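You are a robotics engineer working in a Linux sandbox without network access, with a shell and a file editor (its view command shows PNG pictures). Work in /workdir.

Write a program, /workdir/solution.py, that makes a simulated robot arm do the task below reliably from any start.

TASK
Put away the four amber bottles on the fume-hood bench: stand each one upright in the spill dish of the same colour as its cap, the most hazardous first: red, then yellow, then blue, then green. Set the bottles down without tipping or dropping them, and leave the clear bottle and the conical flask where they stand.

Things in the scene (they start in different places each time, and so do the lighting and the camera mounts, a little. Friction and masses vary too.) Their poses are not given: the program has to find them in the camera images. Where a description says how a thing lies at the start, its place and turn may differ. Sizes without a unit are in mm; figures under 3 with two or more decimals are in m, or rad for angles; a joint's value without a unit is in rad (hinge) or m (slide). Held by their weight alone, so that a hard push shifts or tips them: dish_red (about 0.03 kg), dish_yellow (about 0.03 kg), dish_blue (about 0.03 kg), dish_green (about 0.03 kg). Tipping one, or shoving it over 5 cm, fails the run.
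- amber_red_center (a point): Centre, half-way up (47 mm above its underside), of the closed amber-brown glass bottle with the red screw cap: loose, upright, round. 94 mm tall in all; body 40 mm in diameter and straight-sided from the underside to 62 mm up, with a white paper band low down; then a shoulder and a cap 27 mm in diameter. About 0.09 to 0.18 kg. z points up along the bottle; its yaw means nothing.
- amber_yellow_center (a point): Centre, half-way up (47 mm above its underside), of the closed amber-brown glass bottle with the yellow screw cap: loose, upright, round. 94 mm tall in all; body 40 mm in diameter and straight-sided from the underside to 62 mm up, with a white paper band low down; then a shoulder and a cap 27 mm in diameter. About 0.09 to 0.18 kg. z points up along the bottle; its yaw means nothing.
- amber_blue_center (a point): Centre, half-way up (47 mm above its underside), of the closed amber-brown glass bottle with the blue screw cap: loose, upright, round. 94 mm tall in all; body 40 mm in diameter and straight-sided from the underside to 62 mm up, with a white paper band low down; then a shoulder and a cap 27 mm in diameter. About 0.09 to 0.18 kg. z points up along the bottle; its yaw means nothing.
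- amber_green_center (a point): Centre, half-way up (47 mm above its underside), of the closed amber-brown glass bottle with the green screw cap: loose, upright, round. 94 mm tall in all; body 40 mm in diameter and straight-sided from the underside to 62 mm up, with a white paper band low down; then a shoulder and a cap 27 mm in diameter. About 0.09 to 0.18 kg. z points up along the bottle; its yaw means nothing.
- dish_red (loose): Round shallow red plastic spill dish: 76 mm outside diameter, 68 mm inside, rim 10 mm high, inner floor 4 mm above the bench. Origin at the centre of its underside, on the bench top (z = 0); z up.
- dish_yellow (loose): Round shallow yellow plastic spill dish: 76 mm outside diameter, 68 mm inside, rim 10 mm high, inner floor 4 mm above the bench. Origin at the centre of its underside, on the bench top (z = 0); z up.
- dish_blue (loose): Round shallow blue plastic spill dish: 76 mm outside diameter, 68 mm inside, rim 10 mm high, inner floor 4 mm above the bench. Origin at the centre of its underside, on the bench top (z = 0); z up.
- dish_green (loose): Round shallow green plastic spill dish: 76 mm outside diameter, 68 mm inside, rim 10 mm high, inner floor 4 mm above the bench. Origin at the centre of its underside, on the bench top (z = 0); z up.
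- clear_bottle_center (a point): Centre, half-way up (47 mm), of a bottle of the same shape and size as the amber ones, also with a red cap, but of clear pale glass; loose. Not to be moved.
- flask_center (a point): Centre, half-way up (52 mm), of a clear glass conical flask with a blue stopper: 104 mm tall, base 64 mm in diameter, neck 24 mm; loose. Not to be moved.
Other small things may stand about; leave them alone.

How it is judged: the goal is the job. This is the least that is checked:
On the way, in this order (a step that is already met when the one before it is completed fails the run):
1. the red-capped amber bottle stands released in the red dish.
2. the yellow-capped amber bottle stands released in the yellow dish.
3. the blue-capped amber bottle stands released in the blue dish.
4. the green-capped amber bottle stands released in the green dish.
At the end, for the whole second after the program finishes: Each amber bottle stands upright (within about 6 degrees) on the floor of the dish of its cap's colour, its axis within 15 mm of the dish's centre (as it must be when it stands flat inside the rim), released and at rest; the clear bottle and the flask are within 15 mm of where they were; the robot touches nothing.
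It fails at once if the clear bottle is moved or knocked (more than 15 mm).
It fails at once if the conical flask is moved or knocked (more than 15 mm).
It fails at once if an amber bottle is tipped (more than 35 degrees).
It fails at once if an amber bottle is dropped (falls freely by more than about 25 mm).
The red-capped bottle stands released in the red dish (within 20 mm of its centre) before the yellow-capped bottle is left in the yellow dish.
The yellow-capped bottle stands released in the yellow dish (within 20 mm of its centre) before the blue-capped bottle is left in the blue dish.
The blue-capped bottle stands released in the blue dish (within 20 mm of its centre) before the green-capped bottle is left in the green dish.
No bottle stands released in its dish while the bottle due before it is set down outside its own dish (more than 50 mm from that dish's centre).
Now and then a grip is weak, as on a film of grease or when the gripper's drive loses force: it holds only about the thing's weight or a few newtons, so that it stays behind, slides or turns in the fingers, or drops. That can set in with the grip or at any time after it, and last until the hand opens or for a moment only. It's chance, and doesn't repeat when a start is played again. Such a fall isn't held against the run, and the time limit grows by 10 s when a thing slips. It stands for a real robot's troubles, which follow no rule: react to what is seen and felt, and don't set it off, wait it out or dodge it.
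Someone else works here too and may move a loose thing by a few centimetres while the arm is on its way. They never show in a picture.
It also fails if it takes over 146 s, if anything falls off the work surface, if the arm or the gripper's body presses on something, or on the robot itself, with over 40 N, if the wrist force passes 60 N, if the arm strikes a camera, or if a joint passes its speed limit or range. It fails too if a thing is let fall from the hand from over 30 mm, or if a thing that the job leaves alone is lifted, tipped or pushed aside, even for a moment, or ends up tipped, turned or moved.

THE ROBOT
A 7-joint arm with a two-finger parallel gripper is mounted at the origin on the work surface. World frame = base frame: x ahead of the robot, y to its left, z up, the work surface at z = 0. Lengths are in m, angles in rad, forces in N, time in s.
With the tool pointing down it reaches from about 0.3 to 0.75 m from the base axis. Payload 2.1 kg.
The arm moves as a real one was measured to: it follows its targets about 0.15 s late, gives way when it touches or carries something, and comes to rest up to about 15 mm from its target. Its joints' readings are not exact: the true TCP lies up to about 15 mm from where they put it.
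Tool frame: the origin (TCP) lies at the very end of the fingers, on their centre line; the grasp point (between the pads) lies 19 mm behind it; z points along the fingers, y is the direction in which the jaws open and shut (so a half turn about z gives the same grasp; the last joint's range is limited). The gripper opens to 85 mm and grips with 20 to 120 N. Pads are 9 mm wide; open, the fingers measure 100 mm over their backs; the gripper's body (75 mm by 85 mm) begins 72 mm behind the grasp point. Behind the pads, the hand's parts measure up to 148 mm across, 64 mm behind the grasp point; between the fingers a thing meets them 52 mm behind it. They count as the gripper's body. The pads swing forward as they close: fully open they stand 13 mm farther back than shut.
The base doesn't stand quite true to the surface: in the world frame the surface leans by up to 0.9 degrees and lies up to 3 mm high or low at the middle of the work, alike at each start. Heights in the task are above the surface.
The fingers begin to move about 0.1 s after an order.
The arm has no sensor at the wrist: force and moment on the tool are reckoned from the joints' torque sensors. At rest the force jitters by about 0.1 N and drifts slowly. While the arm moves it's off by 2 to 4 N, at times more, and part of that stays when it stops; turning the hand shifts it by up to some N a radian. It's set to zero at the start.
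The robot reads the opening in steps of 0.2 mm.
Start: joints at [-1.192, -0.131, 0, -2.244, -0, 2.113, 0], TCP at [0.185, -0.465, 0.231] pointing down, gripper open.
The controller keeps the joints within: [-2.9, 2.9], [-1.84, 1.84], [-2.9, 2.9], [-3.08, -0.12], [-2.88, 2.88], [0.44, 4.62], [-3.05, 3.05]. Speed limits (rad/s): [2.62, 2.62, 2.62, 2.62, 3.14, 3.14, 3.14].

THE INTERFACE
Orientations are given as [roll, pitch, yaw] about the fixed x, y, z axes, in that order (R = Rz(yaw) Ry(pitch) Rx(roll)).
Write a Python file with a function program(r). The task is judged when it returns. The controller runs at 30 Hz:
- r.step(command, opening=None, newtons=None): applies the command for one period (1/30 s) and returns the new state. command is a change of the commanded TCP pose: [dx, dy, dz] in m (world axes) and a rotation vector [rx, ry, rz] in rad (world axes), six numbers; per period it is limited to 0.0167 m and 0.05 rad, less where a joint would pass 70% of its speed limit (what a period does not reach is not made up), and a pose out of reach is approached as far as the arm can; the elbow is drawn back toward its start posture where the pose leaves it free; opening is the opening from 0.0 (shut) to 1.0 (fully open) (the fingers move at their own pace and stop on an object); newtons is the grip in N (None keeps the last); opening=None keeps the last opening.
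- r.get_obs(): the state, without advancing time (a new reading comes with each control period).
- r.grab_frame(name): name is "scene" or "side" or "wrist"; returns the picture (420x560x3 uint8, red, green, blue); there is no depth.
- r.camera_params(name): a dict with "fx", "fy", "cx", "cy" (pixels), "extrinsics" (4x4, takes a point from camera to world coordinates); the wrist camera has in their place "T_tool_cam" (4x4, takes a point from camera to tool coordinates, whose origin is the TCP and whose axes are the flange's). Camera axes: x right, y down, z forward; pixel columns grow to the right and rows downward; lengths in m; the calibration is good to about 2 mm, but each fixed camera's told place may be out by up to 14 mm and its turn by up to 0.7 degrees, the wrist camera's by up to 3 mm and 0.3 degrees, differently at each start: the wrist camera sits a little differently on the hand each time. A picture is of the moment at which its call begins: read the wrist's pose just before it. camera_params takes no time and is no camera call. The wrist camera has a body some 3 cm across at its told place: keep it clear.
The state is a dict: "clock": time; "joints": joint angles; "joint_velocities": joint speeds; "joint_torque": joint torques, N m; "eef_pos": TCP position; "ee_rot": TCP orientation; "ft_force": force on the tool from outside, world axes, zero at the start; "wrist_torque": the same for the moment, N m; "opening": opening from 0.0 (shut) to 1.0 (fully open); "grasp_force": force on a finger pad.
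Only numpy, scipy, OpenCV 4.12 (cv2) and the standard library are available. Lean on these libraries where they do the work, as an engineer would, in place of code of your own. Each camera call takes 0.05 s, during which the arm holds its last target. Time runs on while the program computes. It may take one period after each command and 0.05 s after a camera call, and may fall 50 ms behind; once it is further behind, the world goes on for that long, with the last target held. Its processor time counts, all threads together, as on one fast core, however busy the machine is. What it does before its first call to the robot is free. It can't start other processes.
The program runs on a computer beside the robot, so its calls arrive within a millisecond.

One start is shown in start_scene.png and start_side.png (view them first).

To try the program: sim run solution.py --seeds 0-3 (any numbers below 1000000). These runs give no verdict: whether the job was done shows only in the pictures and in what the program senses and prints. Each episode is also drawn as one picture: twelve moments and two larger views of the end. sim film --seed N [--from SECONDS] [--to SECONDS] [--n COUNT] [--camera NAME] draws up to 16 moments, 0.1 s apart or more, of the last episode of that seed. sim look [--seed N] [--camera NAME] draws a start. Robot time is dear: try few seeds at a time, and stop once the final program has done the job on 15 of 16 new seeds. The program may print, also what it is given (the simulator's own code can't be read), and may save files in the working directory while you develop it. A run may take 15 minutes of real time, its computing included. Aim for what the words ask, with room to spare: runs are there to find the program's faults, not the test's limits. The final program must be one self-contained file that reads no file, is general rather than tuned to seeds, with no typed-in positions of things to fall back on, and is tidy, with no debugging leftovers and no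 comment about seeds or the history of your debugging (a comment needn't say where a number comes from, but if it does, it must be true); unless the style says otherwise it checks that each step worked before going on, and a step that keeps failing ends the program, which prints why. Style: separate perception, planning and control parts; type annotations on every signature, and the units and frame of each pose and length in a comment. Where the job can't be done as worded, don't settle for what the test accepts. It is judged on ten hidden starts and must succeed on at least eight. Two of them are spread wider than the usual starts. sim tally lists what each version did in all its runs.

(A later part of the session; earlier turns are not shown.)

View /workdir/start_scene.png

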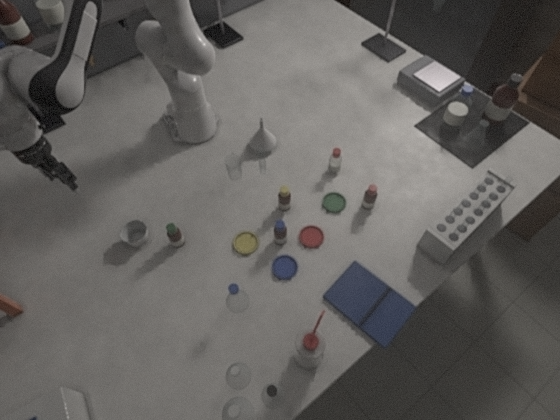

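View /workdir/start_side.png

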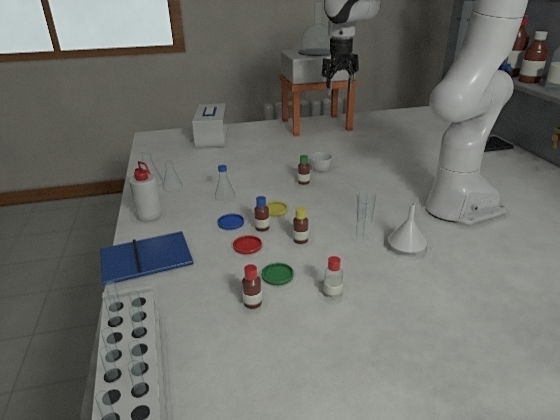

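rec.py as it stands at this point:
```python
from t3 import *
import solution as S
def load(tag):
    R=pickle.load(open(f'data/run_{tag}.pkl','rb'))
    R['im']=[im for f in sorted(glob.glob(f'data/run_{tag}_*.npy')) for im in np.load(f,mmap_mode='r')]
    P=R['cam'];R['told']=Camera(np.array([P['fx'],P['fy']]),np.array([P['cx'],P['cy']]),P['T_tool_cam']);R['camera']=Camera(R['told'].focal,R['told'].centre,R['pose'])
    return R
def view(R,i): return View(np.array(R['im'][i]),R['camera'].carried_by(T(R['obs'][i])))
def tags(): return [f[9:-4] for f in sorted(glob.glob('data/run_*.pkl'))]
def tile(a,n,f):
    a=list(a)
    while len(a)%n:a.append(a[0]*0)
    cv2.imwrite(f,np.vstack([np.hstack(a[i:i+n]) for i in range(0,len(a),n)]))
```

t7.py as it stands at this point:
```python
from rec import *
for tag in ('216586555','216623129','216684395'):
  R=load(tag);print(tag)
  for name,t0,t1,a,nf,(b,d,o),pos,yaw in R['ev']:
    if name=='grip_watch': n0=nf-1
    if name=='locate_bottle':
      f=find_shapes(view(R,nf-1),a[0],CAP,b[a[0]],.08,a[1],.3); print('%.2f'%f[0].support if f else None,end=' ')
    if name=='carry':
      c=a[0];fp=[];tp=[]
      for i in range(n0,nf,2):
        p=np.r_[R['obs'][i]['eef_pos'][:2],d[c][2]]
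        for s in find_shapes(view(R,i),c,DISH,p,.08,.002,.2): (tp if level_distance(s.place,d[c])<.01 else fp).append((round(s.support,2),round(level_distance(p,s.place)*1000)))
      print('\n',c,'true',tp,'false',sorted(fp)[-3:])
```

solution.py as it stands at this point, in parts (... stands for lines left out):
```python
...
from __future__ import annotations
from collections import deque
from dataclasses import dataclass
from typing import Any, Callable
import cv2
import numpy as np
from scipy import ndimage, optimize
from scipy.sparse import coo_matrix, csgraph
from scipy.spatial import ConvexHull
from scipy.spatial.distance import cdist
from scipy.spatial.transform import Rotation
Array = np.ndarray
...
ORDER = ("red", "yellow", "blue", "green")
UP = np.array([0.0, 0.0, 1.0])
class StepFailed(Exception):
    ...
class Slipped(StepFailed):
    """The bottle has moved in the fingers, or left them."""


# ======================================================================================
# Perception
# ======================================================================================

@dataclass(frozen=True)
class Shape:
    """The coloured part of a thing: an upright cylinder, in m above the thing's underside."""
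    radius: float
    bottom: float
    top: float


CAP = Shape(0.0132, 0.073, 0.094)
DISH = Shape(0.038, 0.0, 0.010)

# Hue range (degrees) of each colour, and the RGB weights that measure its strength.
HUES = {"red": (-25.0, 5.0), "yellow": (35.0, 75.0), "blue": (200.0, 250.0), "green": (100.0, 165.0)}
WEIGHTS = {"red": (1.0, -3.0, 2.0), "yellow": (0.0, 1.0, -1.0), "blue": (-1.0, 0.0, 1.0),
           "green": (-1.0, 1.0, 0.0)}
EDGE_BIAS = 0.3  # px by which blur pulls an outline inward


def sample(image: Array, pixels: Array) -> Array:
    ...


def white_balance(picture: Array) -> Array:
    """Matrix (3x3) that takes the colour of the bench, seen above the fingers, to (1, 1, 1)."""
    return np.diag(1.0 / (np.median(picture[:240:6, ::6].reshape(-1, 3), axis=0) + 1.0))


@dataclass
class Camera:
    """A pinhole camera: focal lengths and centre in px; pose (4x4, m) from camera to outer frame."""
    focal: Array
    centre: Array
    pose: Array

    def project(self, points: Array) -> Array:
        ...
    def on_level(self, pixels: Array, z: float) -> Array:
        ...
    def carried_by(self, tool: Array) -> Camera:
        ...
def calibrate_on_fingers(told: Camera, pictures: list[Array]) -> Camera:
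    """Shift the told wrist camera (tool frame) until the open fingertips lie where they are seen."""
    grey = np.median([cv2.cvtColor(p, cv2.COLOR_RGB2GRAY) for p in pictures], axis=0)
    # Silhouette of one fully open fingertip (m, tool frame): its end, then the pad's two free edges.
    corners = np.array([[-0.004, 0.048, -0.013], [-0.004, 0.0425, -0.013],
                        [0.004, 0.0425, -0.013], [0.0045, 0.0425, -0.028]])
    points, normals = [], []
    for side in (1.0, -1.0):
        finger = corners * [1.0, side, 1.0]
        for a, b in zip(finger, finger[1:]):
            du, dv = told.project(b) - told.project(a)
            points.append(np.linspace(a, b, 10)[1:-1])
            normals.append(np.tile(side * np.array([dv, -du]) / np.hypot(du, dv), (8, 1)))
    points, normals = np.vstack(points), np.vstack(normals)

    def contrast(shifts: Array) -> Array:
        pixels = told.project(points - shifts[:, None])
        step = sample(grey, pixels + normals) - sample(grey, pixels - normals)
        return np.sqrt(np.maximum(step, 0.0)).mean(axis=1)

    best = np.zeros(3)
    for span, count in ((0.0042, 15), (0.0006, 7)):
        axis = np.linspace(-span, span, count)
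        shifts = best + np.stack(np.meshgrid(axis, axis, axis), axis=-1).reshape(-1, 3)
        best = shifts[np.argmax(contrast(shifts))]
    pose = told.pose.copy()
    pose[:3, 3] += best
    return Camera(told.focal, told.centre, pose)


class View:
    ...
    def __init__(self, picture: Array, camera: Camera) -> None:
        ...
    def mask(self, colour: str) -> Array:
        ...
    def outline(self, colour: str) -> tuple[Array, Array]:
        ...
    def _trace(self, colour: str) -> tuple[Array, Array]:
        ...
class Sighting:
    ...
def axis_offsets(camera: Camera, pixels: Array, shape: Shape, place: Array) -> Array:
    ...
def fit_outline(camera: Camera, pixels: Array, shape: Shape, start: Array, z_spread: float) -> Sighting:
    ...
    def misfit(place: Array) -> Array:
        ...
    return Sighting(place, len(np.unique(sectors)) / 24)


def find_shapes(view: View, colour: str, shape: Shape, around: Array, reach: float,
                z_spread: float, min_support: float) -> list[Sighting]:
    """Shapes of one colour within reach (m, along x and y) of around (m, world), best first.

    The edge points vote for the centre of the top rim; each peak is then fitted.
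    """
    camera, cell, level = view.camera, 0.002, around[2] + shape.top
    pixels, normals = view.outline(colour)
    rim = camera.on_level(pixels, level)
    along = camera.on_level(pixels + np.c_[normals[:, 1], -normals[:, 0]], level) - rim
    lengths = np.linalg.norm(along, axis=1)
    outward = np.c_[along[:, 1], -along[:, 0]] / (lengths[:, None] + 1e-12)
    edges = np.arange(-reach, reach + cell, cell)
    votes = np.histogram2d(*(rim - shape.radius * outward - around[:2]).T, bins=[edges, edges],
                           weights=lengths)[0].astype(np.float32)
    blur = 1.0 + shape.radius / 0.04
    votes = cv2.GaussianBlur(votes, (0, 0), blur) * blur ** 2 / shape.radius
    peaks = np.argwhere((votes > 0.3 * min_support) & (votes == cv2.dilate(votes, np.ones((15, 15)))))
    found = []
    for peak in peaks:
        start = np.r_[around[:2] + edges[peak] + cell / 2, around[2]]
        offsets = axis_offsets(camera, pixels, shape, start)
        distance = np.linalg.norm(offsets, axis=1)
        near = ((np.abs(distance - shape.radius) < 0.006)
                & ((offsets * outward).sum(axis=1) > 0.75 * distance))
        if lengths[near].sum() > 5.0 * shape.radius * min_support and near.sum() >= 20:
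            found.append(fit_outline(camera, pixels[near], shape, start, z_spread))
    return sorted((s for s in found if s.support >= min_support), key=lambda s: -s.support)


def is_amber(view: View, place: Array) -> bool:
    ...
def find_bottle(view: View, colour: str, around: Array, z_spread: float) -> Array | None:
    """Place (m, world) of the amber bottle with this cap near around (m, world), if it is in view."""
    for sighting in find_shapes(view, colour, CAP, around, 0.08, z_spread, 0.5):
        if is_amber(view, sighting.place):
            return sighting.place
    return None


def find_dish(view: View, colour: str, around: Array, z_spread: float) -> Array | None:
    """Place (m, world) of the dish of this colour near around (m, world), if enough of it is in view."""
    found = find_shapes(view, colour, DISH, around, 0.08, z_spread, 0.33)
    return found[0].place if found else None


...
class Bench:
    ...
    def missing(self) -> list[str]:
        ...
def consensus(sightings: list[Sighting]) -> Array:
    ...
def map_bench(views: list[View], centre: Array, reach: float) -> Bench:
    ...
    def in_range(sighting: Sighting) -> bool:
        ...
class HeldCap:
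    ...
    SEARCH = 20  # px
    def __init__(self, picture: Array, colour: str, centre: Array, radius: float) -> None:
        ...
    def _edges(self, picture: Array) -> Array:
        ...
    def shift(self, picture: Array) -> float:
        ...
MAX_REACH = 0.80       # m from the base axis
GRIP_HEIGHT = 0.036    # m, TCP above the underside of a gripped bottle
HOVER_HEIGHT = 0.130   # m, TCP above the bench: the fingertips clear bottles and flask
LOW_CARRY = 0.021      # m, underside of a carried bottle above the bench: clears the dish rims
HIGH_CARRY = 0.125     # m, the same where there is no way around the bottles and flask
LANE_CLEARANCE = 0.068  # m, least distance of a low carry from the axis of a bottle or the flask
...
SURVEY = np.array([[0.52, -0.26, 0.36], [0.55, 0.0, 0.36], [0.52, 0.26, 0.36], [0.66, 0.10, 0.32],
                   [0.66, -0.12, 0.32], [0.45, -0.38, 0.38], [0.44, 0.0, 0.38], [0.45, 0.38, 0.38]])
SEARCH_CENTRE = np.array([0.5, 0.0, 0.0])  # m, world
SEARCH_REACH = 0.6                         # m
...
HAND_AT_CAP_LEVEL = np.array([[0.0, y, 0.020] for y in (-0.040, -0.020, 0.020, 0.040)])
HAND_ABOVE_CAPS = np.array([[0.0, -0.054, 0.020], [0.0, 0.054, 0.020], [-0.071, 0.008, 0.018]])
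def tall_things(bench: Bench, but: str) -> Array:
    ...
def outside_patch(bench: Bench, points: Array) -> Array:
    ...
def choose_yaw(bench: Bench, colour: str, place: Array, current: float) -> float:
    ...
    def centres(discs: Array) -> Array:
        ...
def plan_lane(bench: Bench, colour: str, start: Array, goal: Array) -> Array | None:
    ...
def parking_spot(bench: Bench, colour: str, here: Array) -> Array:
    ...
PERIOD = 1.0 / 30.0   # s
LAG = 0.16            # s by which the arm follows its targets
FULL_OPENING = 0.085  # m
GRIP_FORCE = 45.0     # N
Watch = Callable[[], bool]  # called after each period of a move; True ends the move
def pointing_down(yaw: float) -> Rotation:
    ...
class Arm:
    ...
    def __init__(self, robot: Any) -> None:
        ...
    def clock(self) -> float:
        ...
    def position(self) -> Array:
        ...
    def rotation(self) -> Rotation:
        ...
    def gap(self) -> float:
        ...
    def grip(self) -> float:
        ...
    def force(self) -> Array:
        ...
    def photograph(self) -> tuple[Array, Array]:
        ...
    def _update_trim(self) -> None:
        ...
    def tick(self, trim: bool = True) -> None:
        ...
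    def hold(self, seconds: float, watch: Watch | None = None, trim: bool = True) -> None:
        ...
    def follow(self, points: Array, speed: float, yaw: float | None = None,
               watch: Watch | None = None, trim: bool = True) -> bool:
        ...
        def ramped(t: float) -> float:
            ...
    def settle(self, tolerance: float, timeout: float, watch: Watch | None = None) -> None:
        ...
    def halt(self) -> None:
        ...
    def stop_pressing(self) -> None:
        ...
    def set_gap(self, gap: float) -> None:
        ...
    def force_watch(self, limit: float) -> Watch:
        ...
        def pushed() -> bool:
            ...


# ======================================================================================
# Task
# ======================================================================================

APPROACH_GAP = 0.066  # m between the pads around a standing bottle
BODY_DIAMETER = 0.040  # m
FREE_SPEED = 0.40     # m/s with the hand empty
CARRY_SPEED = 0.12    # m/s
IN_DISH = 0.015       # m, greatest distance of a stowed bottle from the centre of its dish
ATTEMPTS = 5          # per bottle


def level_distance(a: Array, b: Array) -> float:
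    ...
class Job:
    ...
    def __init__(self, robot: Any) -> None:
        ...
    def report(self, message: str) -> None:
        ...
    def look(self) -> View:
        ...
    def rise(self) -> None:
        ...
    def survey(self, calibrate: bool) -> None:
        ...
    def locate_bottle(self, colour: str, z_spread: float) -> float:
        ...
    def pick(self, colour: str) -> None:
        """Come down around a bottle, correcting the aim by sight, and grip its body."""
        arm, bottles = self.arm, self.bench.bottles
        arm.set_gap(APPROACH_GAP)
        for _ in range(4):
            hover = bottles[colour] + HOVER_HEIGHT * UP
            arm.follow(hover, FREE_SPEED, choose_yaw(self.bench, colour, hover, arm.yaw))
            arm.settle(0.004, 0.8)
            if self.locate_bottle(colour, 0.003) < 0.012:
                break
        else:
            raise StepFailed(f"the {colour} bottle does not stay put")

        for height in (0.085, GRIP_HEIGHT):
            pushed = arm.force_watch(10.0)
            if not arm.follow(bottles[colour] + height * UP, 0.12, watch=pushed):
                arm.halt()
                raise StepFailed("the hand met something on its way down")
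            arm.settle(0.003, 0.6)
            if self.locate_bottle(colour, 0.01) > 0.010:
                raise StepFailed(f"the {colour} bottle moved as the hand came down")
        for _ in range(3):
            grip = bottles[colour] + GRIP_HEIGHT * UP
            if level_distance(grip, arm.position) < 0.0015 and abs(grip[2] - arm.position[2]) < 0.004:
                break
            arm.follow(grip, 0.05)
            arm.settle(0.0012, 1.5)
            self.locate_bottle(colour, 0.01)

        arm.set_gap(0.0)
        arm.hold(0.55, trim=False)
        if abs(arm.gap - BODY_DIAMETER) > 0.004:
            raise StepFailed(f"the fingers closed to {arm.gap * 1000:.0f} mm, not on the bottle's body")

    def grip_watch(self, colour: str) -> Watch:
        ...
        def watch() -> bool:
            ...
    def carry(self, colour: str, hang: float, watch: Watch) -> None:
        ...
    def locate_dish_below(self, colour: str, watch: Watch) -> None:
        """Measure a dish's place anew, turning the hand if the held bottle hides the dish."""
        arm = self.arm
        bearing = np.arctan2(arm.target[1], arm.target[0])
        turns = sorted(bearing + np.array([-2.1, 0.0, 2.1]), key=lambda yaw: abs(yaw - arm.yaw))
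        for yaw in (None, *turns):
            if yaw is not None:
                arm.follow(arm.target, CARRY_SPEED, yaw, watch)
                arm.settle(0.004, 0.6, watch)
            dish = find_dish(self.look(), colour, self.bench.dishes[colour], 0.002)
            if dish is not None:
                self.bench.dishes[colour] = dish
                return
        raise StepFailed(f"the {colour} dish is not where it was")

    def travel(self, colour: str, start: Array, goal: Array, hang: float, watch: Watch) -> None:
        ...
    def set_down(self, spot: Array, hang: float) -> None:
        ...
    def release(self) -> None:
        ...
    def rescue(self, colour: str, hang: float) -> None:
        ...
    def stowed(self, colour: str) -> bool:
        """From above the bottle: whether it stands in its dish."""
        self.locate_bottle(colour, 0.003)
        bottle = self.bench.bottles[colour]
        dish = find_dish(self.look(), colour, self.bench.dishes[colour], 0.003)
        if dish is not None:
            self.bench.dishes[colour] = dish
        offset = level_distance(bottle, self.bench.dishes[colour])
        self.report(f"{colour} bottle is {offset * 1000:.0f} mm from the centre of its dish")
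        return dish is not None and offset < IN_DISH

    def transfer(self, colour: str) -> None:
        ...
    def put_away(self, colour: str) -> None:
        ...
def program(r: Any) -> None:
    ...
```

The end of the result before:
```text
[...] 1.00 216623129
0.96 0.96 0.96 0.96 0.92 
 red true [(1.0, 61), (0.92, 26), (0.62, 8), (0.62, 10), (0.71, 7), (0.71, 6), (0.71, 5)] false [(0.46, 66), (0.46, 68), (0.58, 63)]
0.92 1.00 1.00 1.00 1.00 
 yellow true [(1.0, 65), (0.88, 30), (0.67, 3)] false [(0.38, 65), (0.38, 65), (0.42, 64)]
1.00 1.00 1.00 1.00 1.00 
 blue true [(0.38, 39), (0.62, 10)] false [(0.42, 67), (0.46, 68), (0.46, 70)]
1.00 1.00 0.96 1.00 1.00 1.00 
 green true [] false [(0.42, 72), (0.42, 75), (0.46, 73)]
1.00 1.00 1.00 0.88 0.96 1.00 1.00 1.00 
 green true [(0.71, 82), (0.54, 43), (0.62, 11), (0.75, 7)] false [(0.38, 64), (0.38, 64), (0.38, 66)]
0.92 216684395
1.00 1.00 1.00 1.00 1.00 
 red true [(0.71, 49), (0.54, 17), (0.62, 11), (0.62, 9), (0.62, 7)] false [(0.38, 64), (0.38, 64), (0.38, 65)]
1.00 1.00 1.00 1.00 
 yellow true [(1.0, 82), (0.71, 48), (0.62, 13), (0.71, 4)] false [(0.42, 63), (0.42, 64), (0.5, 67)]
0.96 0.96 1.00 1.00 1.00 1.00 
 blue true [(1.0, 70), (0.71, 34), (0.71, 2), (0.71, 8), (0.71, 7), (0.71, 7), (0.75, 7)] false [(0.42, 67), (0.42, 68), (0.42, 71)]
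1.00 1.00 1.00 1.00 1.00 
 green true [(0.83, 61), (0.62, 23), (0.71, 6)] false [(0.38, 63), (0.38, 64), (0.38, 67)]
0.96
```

```bash
cd /workdir; rm data/run_21695* data/run_21694*; python3 - <<'E'
s=open('solution.py').read()
def rep(a,b,n=1):
    global s
    assert s.count(a)>=1,a
    s=s.replace(a,b)
rep("0.0425, -0.0","0.043, -0.0")
rep("DISH = Shape(0.038, 0.0, 0.010)\n","DISH = Shape(0.038, 0.0, 0.010)\nBOTTLE = Shape(0.020, 0.0, 0.094)\n")
rep('"""The coloured part of a thing: an upright cylinder, in m above','"""A thing or a part of it as an upright cylinder: radius in m, ends in m above')
rep('''                z_spread: float, min_support: float) -> list[Sighting]:''','''                z_spread: float, min_support: float, behind: Array | None = None) -> list[Sighting]:''')
rep('''    The edge points vote for the centre of the top rim; each peak is then fitted.
''','''    The edge points vote for the centre of the top rim; each peak is then fitted.
    behind is the place (m, world) of a bottle in front, whose own edges are left out.
''')
rep('''    rim = camera.on_level(pixels, level)
''','''    if behind is not None:
        beside = np.linalg.norm(axis_offsets(camera, pixels, BOTTLE, behind), axis=1) > BOTTLE.radius + 0.001
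        pixels, normals = pixels[beside], normals[beside]
    rim = camera.on_level(pixels, level)
''')
a=s.index("def find_dish(");b=s.index("@dataclass\nclass Bench")
s=s[:a]+'''def find_dish(view: View, colour: str, around: Array, behind: Array) -> Array | None:
    """Place (m, world) of this colour's dish near around, seen past a bottle at behind (m, world)."""
    found = find_shapes(view, colour, DISH, around, 0.08, 0.002, 0.4, behind)
    return found[0].place if found else None


'''+s[b:]
rep("find_dish(self.look(), colour, self.bench.dishes[colour], 0.002)","find_dish(self.look(), colour, self.bench.dishes[colour], arm.position - GRIP_HEIGHT * UP)")
rep("find_dish(self.look(), colour, self.bench.dishes[colour], 0.003)","find_dish(self.look(), colour, self.bench.dishes[colour], bottle)")
rep("BODY_DIAMETER = 0.040  # m\n","")
rep("abs(arm.gap - BODY_DIAMETER) > 0.004","abs(arm.gap - 2 * BOTTLE.radius) > 0.005")
open('solution.py','w').write(s)
t=open('t7.py').read().replace(".08,.002,.2)",".08,.002,.2,R['obs'][i]['eef_pos']-GRIP_HEIGHT*UP)");open('t7.py','w').write(t)
E
python3 t7.py | grep true; python3 mkdev.py; sim run dev.py --seeds 10-15 | grep -v drawn
```

```text
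 red true [(1.0, 62), (0.83, 26), (0.67, 5)] false [(0.21, 39), (0.29, 81)]
 yellow true [(0.54, 74), (0.5, 37), (0.71, 3), (0.75, 5)] false []
 blue true [] false []
 blue true [(0.96, 106), (0.88, 70), (0.62, 34), (0.71, 4)] false []
 green true [(1.0, 84), (0.83, 47), (0.67, 12), (0.67, 2), (0.67, 3)] false []
 red true [(1.0, 61), (0.83, 26), (0.62, 8), (0.62, 10), (0.71, 7), (0.71, 6), (0.71, 5)] false []
 yellow true [(1.0, 65), (0.79, 30), (0.67, 3)] false [(0.25, 82), (0.29, 58)]
 blue true [(0.29, 39), (0.62, 10)] false []
 green true [] false []
 green true [(0.71, 82), (0.46, 44), (0.62, 11), (0.75, 7)] false []
 red true [(0.71, 49), (0.54, 17), (0.62, 11), (0.62, 9), (0.62, 7)] false []
 yellow true [(1.0, 82), (0.71, 48), (0.62, 13), (0.71, 4)] false []
 blue true [(1.0, 70), (0.71, 34), (0.71, 2), (0.71, 8), (0.71, 7), (0.71, 7), (0.75, 7)] false []
 green true [(0.79, 61), (0.62, 23), (0.71, 6)] false []
seed 10: ran (61.95 s, 0.13 s of it while the program computed)
  peaks (forces smoothed over 0.04 s; joint_speed as a share of its limit): {'wrist_N': 8.53, 'joint_speed': 0.43}
  printed:
        survey 0.0 4.9 [-0.002  -0.0016 -0.0016]
      18.2 s  red bottle is 1 mm from the centre of its dish
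      33.5 s  yellow bottle is 6 mm from the centre of its dish
      47.8 s  blue bottle is 5 mm from the centre of its dish
      60.6 s  green bottle is 4 mm from the centre of its dish
      60.6 s  all four bottles are in their dishes
    rec 217213437
seed 11: ran (66.73 s, 0.15 s of it while the program computed)
  peaks (forces smoothed over 0.04 s; joint_speed as a share of its limit): {'wrist_N': 8.04, 'joint_speed': 0.41}
  printed:
        survey 0.0 4.9 [-0.0028  0.0012 -0.001 ]
      11.1 s  red: the grip went to 14 N at a gap of 39 mm; putting it down
      14.9 s  red bottle is 176 mm from the centre of its dish
      26.7 s  red bottle is 6 mm from the centre of its dish
      41.0 s  yellow bottle is 6 mm from the centre of its dish
      54.0 s  blue bottle is 1 mm from the centre of its dish
      65.4 s  green bottle is 5 mm from the centre of its dish
      65.4 s  all four bottles are in their dishes
    rec 217315392
seed 12: ran (66.44 s, 0.19 s of it while the program computed)
  peaks (forces smoothed over 0.04 s; joint_speed as a share of its limit): {'wrist_N': 10.54, 'joint_speed': 0.48}
  printed:
        survey 0.0 4.9 [ 0.0008 -0.0002  0.0022]
      17.4 s  red bottle is 1 mm from the centre of its dish
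      29.3 s  yellow bottle is 1 mm from the centre of its dish
      47.3 s  blue bottle is 6 mm from the centre of its dish
      65.1 s  green bottle is 3 mm from the centre of its dish
      65.1 s  all four bottles are in their dishes
    rec 217239756
seed 13: ran (65.18 s, 0.16 s of it while the program computed)
  peaks (forces smoothed over 0.04 s; joint_speed as a share of its limit): {'wrist_N': 10.38, 'joint_speed': 0.53}; upsets: ['amber_red was moved 32 mm at 5.8 s']
  printed:
        survey 0.0 4.9 [-0.0004  0.0018  0.0012]
      18.9 s  red bottle is 4 mm from the centre of its dish
      32.3 s  yellow bottle is 4 mm from the centre of its dish
      48.5 s  blue bottle is 4 mm from the centre of its dish
      63.8 s  green bottle is 4 mm from the centre of its dish
      63.8 s  all four bottles are in their dishes
    rec 217231972
seed 14: ran (79.45 s, 0.27 s of it while the program computed)
  peaks (forces smoothed over 0.04 s; joint_speed as a share of its limit): {'wrist_N': 9.1, 'joint_speed': 0.52}
  printed:
        survey 0.0 4.9 [-0.0016  0.0008  0.0006]
      13.5 s  red: the grip went to 16 N at a gap of 39 mm; putting it down
      16.8 s  red bottle is 72 mm from the centre of its dish
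      18.8 s  red: the red bottle is not where it was
        survey 20.2 26.4 [-0.0016  0.0008  0.0006]
      39.5 s  red bottle is 3 mm from the centre of its dish
      52.0 s  yellow bottle is 2 mm from the centre of its dish
      66.7 s  blue bottle is 3 mm from the centre of its dish
      78.1 s  green bottle is 4 mm from the centre of its dish
      78.1 s  all four bottles are in their dishes
    rec 217437034
seed 15: ran (73.37 s, 1.22 s of it while the program computed)
  peaks (forces smoothed over 0.04 s; joint_speed as a share of its limit): {'wrist_N': 7.69, 'joint_speed': 0.4}
  printed:
        survey 0.0 4.9 [ 0.     -0.0026  0.0018]
      19.7 s  red bottle is 3 mm from the centre of its dish
      27.7 s  yellow: the cap moved 18 px in the hand; putting it down
      31.6 s  yellow bottle is 63 mm from the centre of its dish
      32.2 s  yellow: the yellow bottle is not where it was
        survey 32.7 40.0 [ 0.     -0.0026  0.0018]
      44.3 s  yellow: the yellow bottle is not where it was
        survey 45.8 50.5 [ 0.     -0.0026  0.0018]
      54.1 s  yellow: the yellow bottle is not where it was
        survey 55.4 62.7 [ 0.     -0.0026  0.0018]
      65.6 s  yellow: the yellow bottle is not where it was
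        survey 67.1 71.8 [ 0.     -0.0026  0.0018]
      71.8 s  stopped: 5 tries at the yellow bottle failed; in the last, the yellow bottle is not where it was
    rec 217458453
6 run
```

```bash
cd /workdir; cat > ev.py <<'E'
from rec import *
import sys
tag,a,b=sys.argv[1],float(sys.argv[2]),float(sys.argv[3])
R=load(tag)
idx=[i for i,o in enumerate(R['obs']) if a<=o['clock']<=b]
idx=[idx[k] for k in np.unique(np.linspace(0,len(idx)-1,12).astype(int))]
out=[]
for i in idx:
    im=np.array(R['im'][i][60:380,100:480,::-1]);cv2.putText(im,'%.2f #%d'%(R['obs'][i]['clock'],i),(5,20),0,.6,(0,255,255),2);out.append(im)
tile(out,4,sys.argv[4])
if len(sys.argv)>5:
  for tg,o in R['log']:
    if float(sys.argv[5])<o['clock']<float(sys.argv[6]): print(round(o['clock'],2),tg,o['eef_pos'],o['ft_force'].round(1),round(o['opening']*85,1),round(o['grasp_force']))
E
python3 ev.py 217458453 27.2 45 m0.png 27.2 30; python3 ev.py 217437034 13.2 19 m1.png 13.3 14; sim film --seed 15 --from 27.2 --to 31.7 --n 16 --camera side
```

View /workdir/m0.png

View /workdir/m1.png

```text
27.23 [ 0.5742 -0.1557  0.0608] [ 0.5567 -0.1557  0.06  ] [-4.  -0.1  0.6] 37.9 47
27.27 [ 0.5842 -0.1557  0.0608] [ 0.5609 -0.1555  0.0604] [-3.6  0.9 -0. ] 37.9 47
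27.35 [ 0.5882 -0.1557  0.0608] [ 0.5707 -0.1548  0.0614] [-3.9 -0.3 -0.9] 37.9 47
27.38 [ 0.5982 -0.1557  0.0608] [ 0.5749 -0.1546  0.0619] [-1.2  0.1  0.5] 37.9 47
27.47 [ 0.6022 -0.1557  0.0608] [ 0.5843 -0.1542  0.0625] [-4.3 -0.1 -0.5] 37.9 47
27.5 [ 0.6122 -0.1557  0.0608] [ 0.5884 -0.1542  0.0627] [-2.8  0.4  1.2] 37.9 47
27.58 [ 0.6162 -0.1557  0.0608] [ 0.5978 -0.1545  0.0622] [-4.5  0.5  0.6] 37.9 47
27.62 [ 0.6262 -0.1557  0.0609] [ 0.6019 -0.1547  0.062 ] [-3.   0.4 -0.2] 37.9 47
27.7 [ 0.6302 -0.1557  0.0609] [ 0.6117 -0.1551  0.0611] [-4.8 -0.   0. ] 37.9 47
27.73 [ 0.6402 -0.1557  0.0609] [ 0.616  -0.1552  0.0609] [-2.   0.1 -0.9] 37.9 47
27.82 [ 0.616  -0.1552  0.0609] [ 0.6261 -0.1551  0.0604] [-4.7 -0.3 -0. ] 37.9 47
27.85 [ 0.616  -0.1552  0.0609] [ 0.6304 -0.1551  0.0604] [-2.3 -1.   0.4] 37.9 47
27.88 [ 0.616  -0.1552  0.0609] [ 0.6342 -0.155   0.0603] [ 0.6 -1.   2.7] 37.9 47
27.92 [ 0.616  -0.1552  0.0609] [ 0.6359 -0.1549  0.0595] [ 1.8 -1.   1.6] 37.9 47
27.95 [ 0.616  -0.1552  0.0609] [ 0.6351 -0.1549  0.0581] [ 0.1 -1.   1.2] 37.9 47
27.98 [ 0.616  -0.1552  0.0609] [ 0.6328 -0.1551  0.0565] [-3.7  0.   1.5] 37.9 47
28.02 [ 0.616  -0.1552  0.0609] [ 0.6307 -0.1556  0.055 ] [-0.   0.7  1.7] 37.9 47
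28.05 [ 0.616  -0.1552  0.0609] [ 0.6287 -0.1563  0.0537] [-2.1  0.3  0.6] 37.9 47
28.08 [ 0.616  -0.1552  0.0609] [ 0.627  -0.1569  0.0529] [-2.5  0.7 -0.6] 37.9 47
28.12 [ 0.616  -0.1552  0.0609] [ 0.6255 -0.1574  0.0526] [-2.8 -0.1 -1. ] 37.9 47
28.15 [ 0.616  -0.1552  0.0609] [ 0.6243 -0.1577  0.0529] [-2.4  0.  -1.4] 37.9 47
28.18 [ 0.616  -0.1552  0.0609] [ 0.6235 -0.1576  0.0536] [-2.2 -0.3 -0.9] 37.9 47
28.22 [ 0.616  -0.1552  0.0609] [ 0.6227 -0.1574  0.0547] [-2.6 -0.3 -0.7] 37.9 47
28.25 [ 0.616  -0.1552  0.0609] [ 0.6219 -0.1571  0.0559] [-3.1 -1.  -0.3] 37.9 47
28.28 [ 0.616  -0.1552  0.0608] [ 0.621  -0.1569  0.0573] [-3.1 -1.4 -0.7] 37.9 47
28.32 [ 0.616  -0.1552  0.0601] [ 0.62   -0.1566  0.0586] [-1.9 -0.4 -0.2] 37.9 47
28.35 [ 0.616  -0.1552  0.0586] [ 0.6189 -0.1563  0.0598] [-1.5  0.3  1.1] 37.9 47
28.38 [ 0.616  -0.1552  0.0563] [ 0.6177 -0.156   0.0608] [-2.1  0.2  1. ] 37.9 47
28.42 [ 0.616  -0.1552  0.0537] [ 0.6164 -0.1557  0.0616] [-3.9 -0.5  2.3] 37.9 47
28.45 [ 0.616  -0.1552  0.0515] [ 0.615  -0.1553  0.0618] [-3.5 -1.3  0.7] 37.9 47
28.48 [ 0.616  -0.1552  0.05  ] [ 0.6134 -0.155   0.0614] [-2.4 -2.2  0.6] 37.9 47
28.52 [ 0.616  -0.1552  0.0493] [ 0.6122 -0.1547  0.0603] [-2.8 -0.5  2.3] 37.9 47
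28.55 [ 0.616  -0.1552  0.0492] [ 0.6112 -0.1544  0.0587] [-2.  -1.2  1.4] 37.9 47
28.58 [ 0.616  -0.1552  0.0492] [ 0.6103 -0.1543  0.0568] [-3.5 -0.4  2. ] 37.9 47
28.62 [ 0.616  -0.1552  0.0492] [ 0.6096 -0.1542  0.0549] [-3.8  0.5  1.1] 37.9 47
28.65 [ 0.616  -0.1552  0.0492] [ 0.6093 -0.1542  0.0533] [-4.2  0.8  1.4] 37.9 47
28.68 [ 0.616  -0.1552  0.0492] [ 0.6094 -0.1542  0.0519] [-3.5  0.1  0.4] 37.9 47
28.72 [ 0.616  -0.1552  0.0492] [ 0.6098 -0.1544  0.0508] [-4.   0.2 -0.3] 37.9 47
28.75 [ 0.616  -0.1552  0.0492] [ 0.6103 -0.1546  0.0501] [-3.1 -0.7  0.2] 37.9 47
28.78 [ 0.616  -0.1552  0.0492] [ 0.611  -0.1548  0.0496] [-1.9 -0.   0.8] 37.9 47
28.82 [ 0.616  -0.1552  0.0492] [ 0.6116 -0.1549  0.0494] [-2.4  0.3 -0. ] 37.9 47
28.85 [ 0.616  -0.1552  0.0492] [ 0.612  -0.155   0.0493] [-2.   0.  -0.2] 37.9 47
28.88 [ 0.616  -0.1552  0.0492] [ 0.6124 -0.1551  0.0494] [-2.5  0.2  0.1] 37.9 47
28.92 [ 0.616  -0.1552  0.0492] [ 0.6127 -0.1551  0.0495] [-2.6  0.  -0.6] 37.9 47
28.95 [ 0.616  -0.1552  0.0492] [ 0.6129 -0.155   0.0496] [-2.5 -0.4 -0.7] 37.9 47
28.98 [ 0.616  -0.1552  0.0492] [ 0.6131 -0.1549  0.0496] [-2.6 -0.5 -2. ] 37.9 47
29.02 [ 0.616  -0.1552  0.0491] [ 0.6132 -0.1548  0.0496] [-2.8 -0.7 -1.8] 37.9 47
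29.05 [ 0.616  -0.1552  0.0488] [ 0.6132 -0.1546  0.0496] [-3.3 -0.7 -1.5] 37.9 47
29.08 [ 0.616  -0.1552  0.0484] [ 0.6133 -0.1545  0.0497] [-3.2 -0.6 -1.6] 37.9 47
29.12 [ 0.616  -0.1552  0.0477] [ 0.6133 -0.1545  0.0496] [-3.1 -0.5 -1.3] 37.9 47
29.15 [ 0.616  -0.1552  0.047 ] [ 0.6133 -0.1544  0.0497] [-3.1 -0.8 -1.1] 37.9 47
29.18 [ 0.616  -0.1552  0.0462] [ 0.6133 -0.1545  0.0497] [-3.2 -0.9 -1.1] 37.9 47
29.22 [ 0.616  -0.1552  0.0453] [ 0.6133 -0.1544  0.0496] [-3.4 -0.9 -1. ] 37.9 47
29.25 [ 0.616  -0.1552  0.0445] [ 0.6133 -0.1545  0.0496] [-3.1 -0.7 -0.8] 37.9 47
29.28 [ 0.616  -0.1552  0.0437] [ 0.6132 -0.1545  0.0494] [-3.3 -1.2 -0.9] 37.9 47
29.32 [ 0.616  -0.1552  0.0428] [ 0.6132 -0.1545  0.049 ] [-3.2 -1.3 -0.2] 37.9 47
29.35 [ 0.616  -0.1552  0.042 ] [ 0.6131 -0.1544  0.0485] [-4.1 -0.9 -0.1] 37.9 47
29.38 [ 0.616  -0.1552  0.0412] [ 0.6131 -0.1544  0.0478] [-4.  -1.6  0.8] 37.9 47
29.42 [ 0.616  -0.1552  0.0403] [ 0.6131 -0.1545  0.047 ] [-3.7 -1.   0.8] 37.9 47
29.45 [ 0.616  -0.1552  0.0395] [ 0.613  -0.1545  0.046 ] [-2.9  0.   0.5] 37.9 47
29.48 [ 0.616  -0.1552  0.0387] [ 0.613  -0.1545  0.045 ] [-3.1  0.2  1.6] 37.9 47
29.52 [ 0.616  -0.1552  0.0378] [ 0.613  -0.1545  0.0439] [-2.9  0.5  1.8] 37.9 47
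29.55 [ 0.616  -0.1552  0.037 ] [ 0.613  -0.1545  0.0428] [-2.9 -0.6  0.3] 37.9 47
29.58 [ 0.616  -0.1552  0.0362] [ 0.613  -0.1545  0.0417] [-2.6 -0.2 -0. ] 37.9 47
29.62 [ 0.616  -0.1552  0.0353] [ 0.613  -0.1545  0.0407] [-2.8 -1.   1.1] 37.9 47
29.65 [ 0.616  -0.1552  0.0345] [ 0.613  -0.1545  0.0398] [-10.6   0.4  23.6] 37.9 50
29.68 [ 0.616  -0.1552  0.0337] [ 0.6133 -0.1546  0.0399] [-1.9 -0.7  2.1] 37.9 47
29.72 [ 0.616  -0.1552  0.0328] [ 0.6134 -0.1547  0.0399] [-3.5 -0.8  4.5] 37.9 47
29.75 [ 0.616  -0.1552  0.032 ] [ 0.6134 -0.1546  0.0398] [-3.6 -0.8  4.7] 37.9 47
29.78 [ 0.616  -0.1552  0.0313] [ 0.6134 -0.1547  0.0398] [-3.6 -0.9  5.4] 37.9 47
29.82 [ 0.616  -0.1552  0.0308] [ 0.6134 -0.1547  0.0398] [-3.9 -0.6  6.3] 37.9 48
29.85 [ 0.616  -0.1552  0.0304] [ 0.6134 -0.1546  0.0398] [-4.2 -0.7  7.1] 37.9 48
29.88 [ 0.616  -0.1552  0.0302] [ 0.6134 -0.1546  0.0398] [-4.3 -0.8  7.6] 37.9 48
29.92 [ 0.616  -0.1552  0.0302] [ 0.6134 -0.1547  0.0398] [-4.5 -0.6  8. ] 37.9 48
29.95 [ 0.616  -0.1552  0.0302] [ 0.6134 -0.1546  0.0398] [-4.5 -0.5  8.3] 37.9 48
29.98 [ 0.616  -0.1552  0.0398] [ 0.6134 -0.1546  0.0397] [-4.5 -0.4  8.3] 37.9 48
13.38 [0.426  0.1541 0.0636] [0.4383 0.1452 0.0631] [ 0.3  1.1 -1.5] 37.9 47
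13.42 [0.4183 0.1601 0.0637] [0.435  0.1471 0.063 ] [-1.3  1.6 -3.2] 37.9 47
13.5 [0.4154 0.1628 0.0638] [0.4274 0.152  0.0631] [ 0.1  0.3 -2.2] 39.1 16
13.53 [0.4274 0.152  0.0631] [0.4241 0.1545 0.0633] [-1.9  0.3 -2.2] 39.1 16
13.57 [0.4274 0.152  0.0631] [0.421  0.157  0.0635] [-1.2  0.4 -1.7] 39.1 13
13.6 [0.4274 0.152  0.0631] [0.4187 0.1589 0.0639] [-2.2  1.4 -2. ] 37.2 52
13.63 [0.4274 0.152  0.0631] [0.4178 0.1596 0.0645] [-2.2  3.8 -0.9] 37.2 52
13.67 [0.4274 0.152  0.0631] [0.4185 0.159  0.0653] [ 1.9  2.3 -3. ] 37.2 52
13.7 [0.4274 0.152  0.0631] [0.4199 0.1576 0.0661] [ 2.1  2.  -3. ] 37.2 52
13.73 [0.4275 0.1519 0.0631] [0.4213 0.1557 0.0665] [ 1.1  2.6 -1.3] 37.2 52
13.77 [0.428  0.1514 0.0631] [0.4225 0.1539 0.0667] [-0.4  3.  -2.8] 37.2 52
13.8 [0.4293 0.1501 0.0631] [0.4234 0.1522 0.0667] [-1.9  2.5 -3.1] 37.2 52
13.83 [0.4314 0.148  0.0631] [0.4242 0.1506 0.0668] [-0.6  1.3 -4. ] 37.2 52
13.87 [0.434  0.1454 0.0631] [0.4251 0.1491 0.0669] [-0.5  1.7 -1.2] 37.2 52
13.9 [0.4368 0.1426 0.0631] [0.426  0.1477 0.067 ] [-0.2  1.4 -3.3] 37.2 52
13.93 [0.4393 0.1401 0.0631] [0.4269 0.1463 0.067 ] [-1.1  2.1 -2.1] 37.2 52
13.97 [0.441  0.1383 0.0631] [0.4279 0.1449 0.067 ] [-0.8  1.2 -2.3] 37.2 52
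picture: /workdir/pics/part_3_15.png
```

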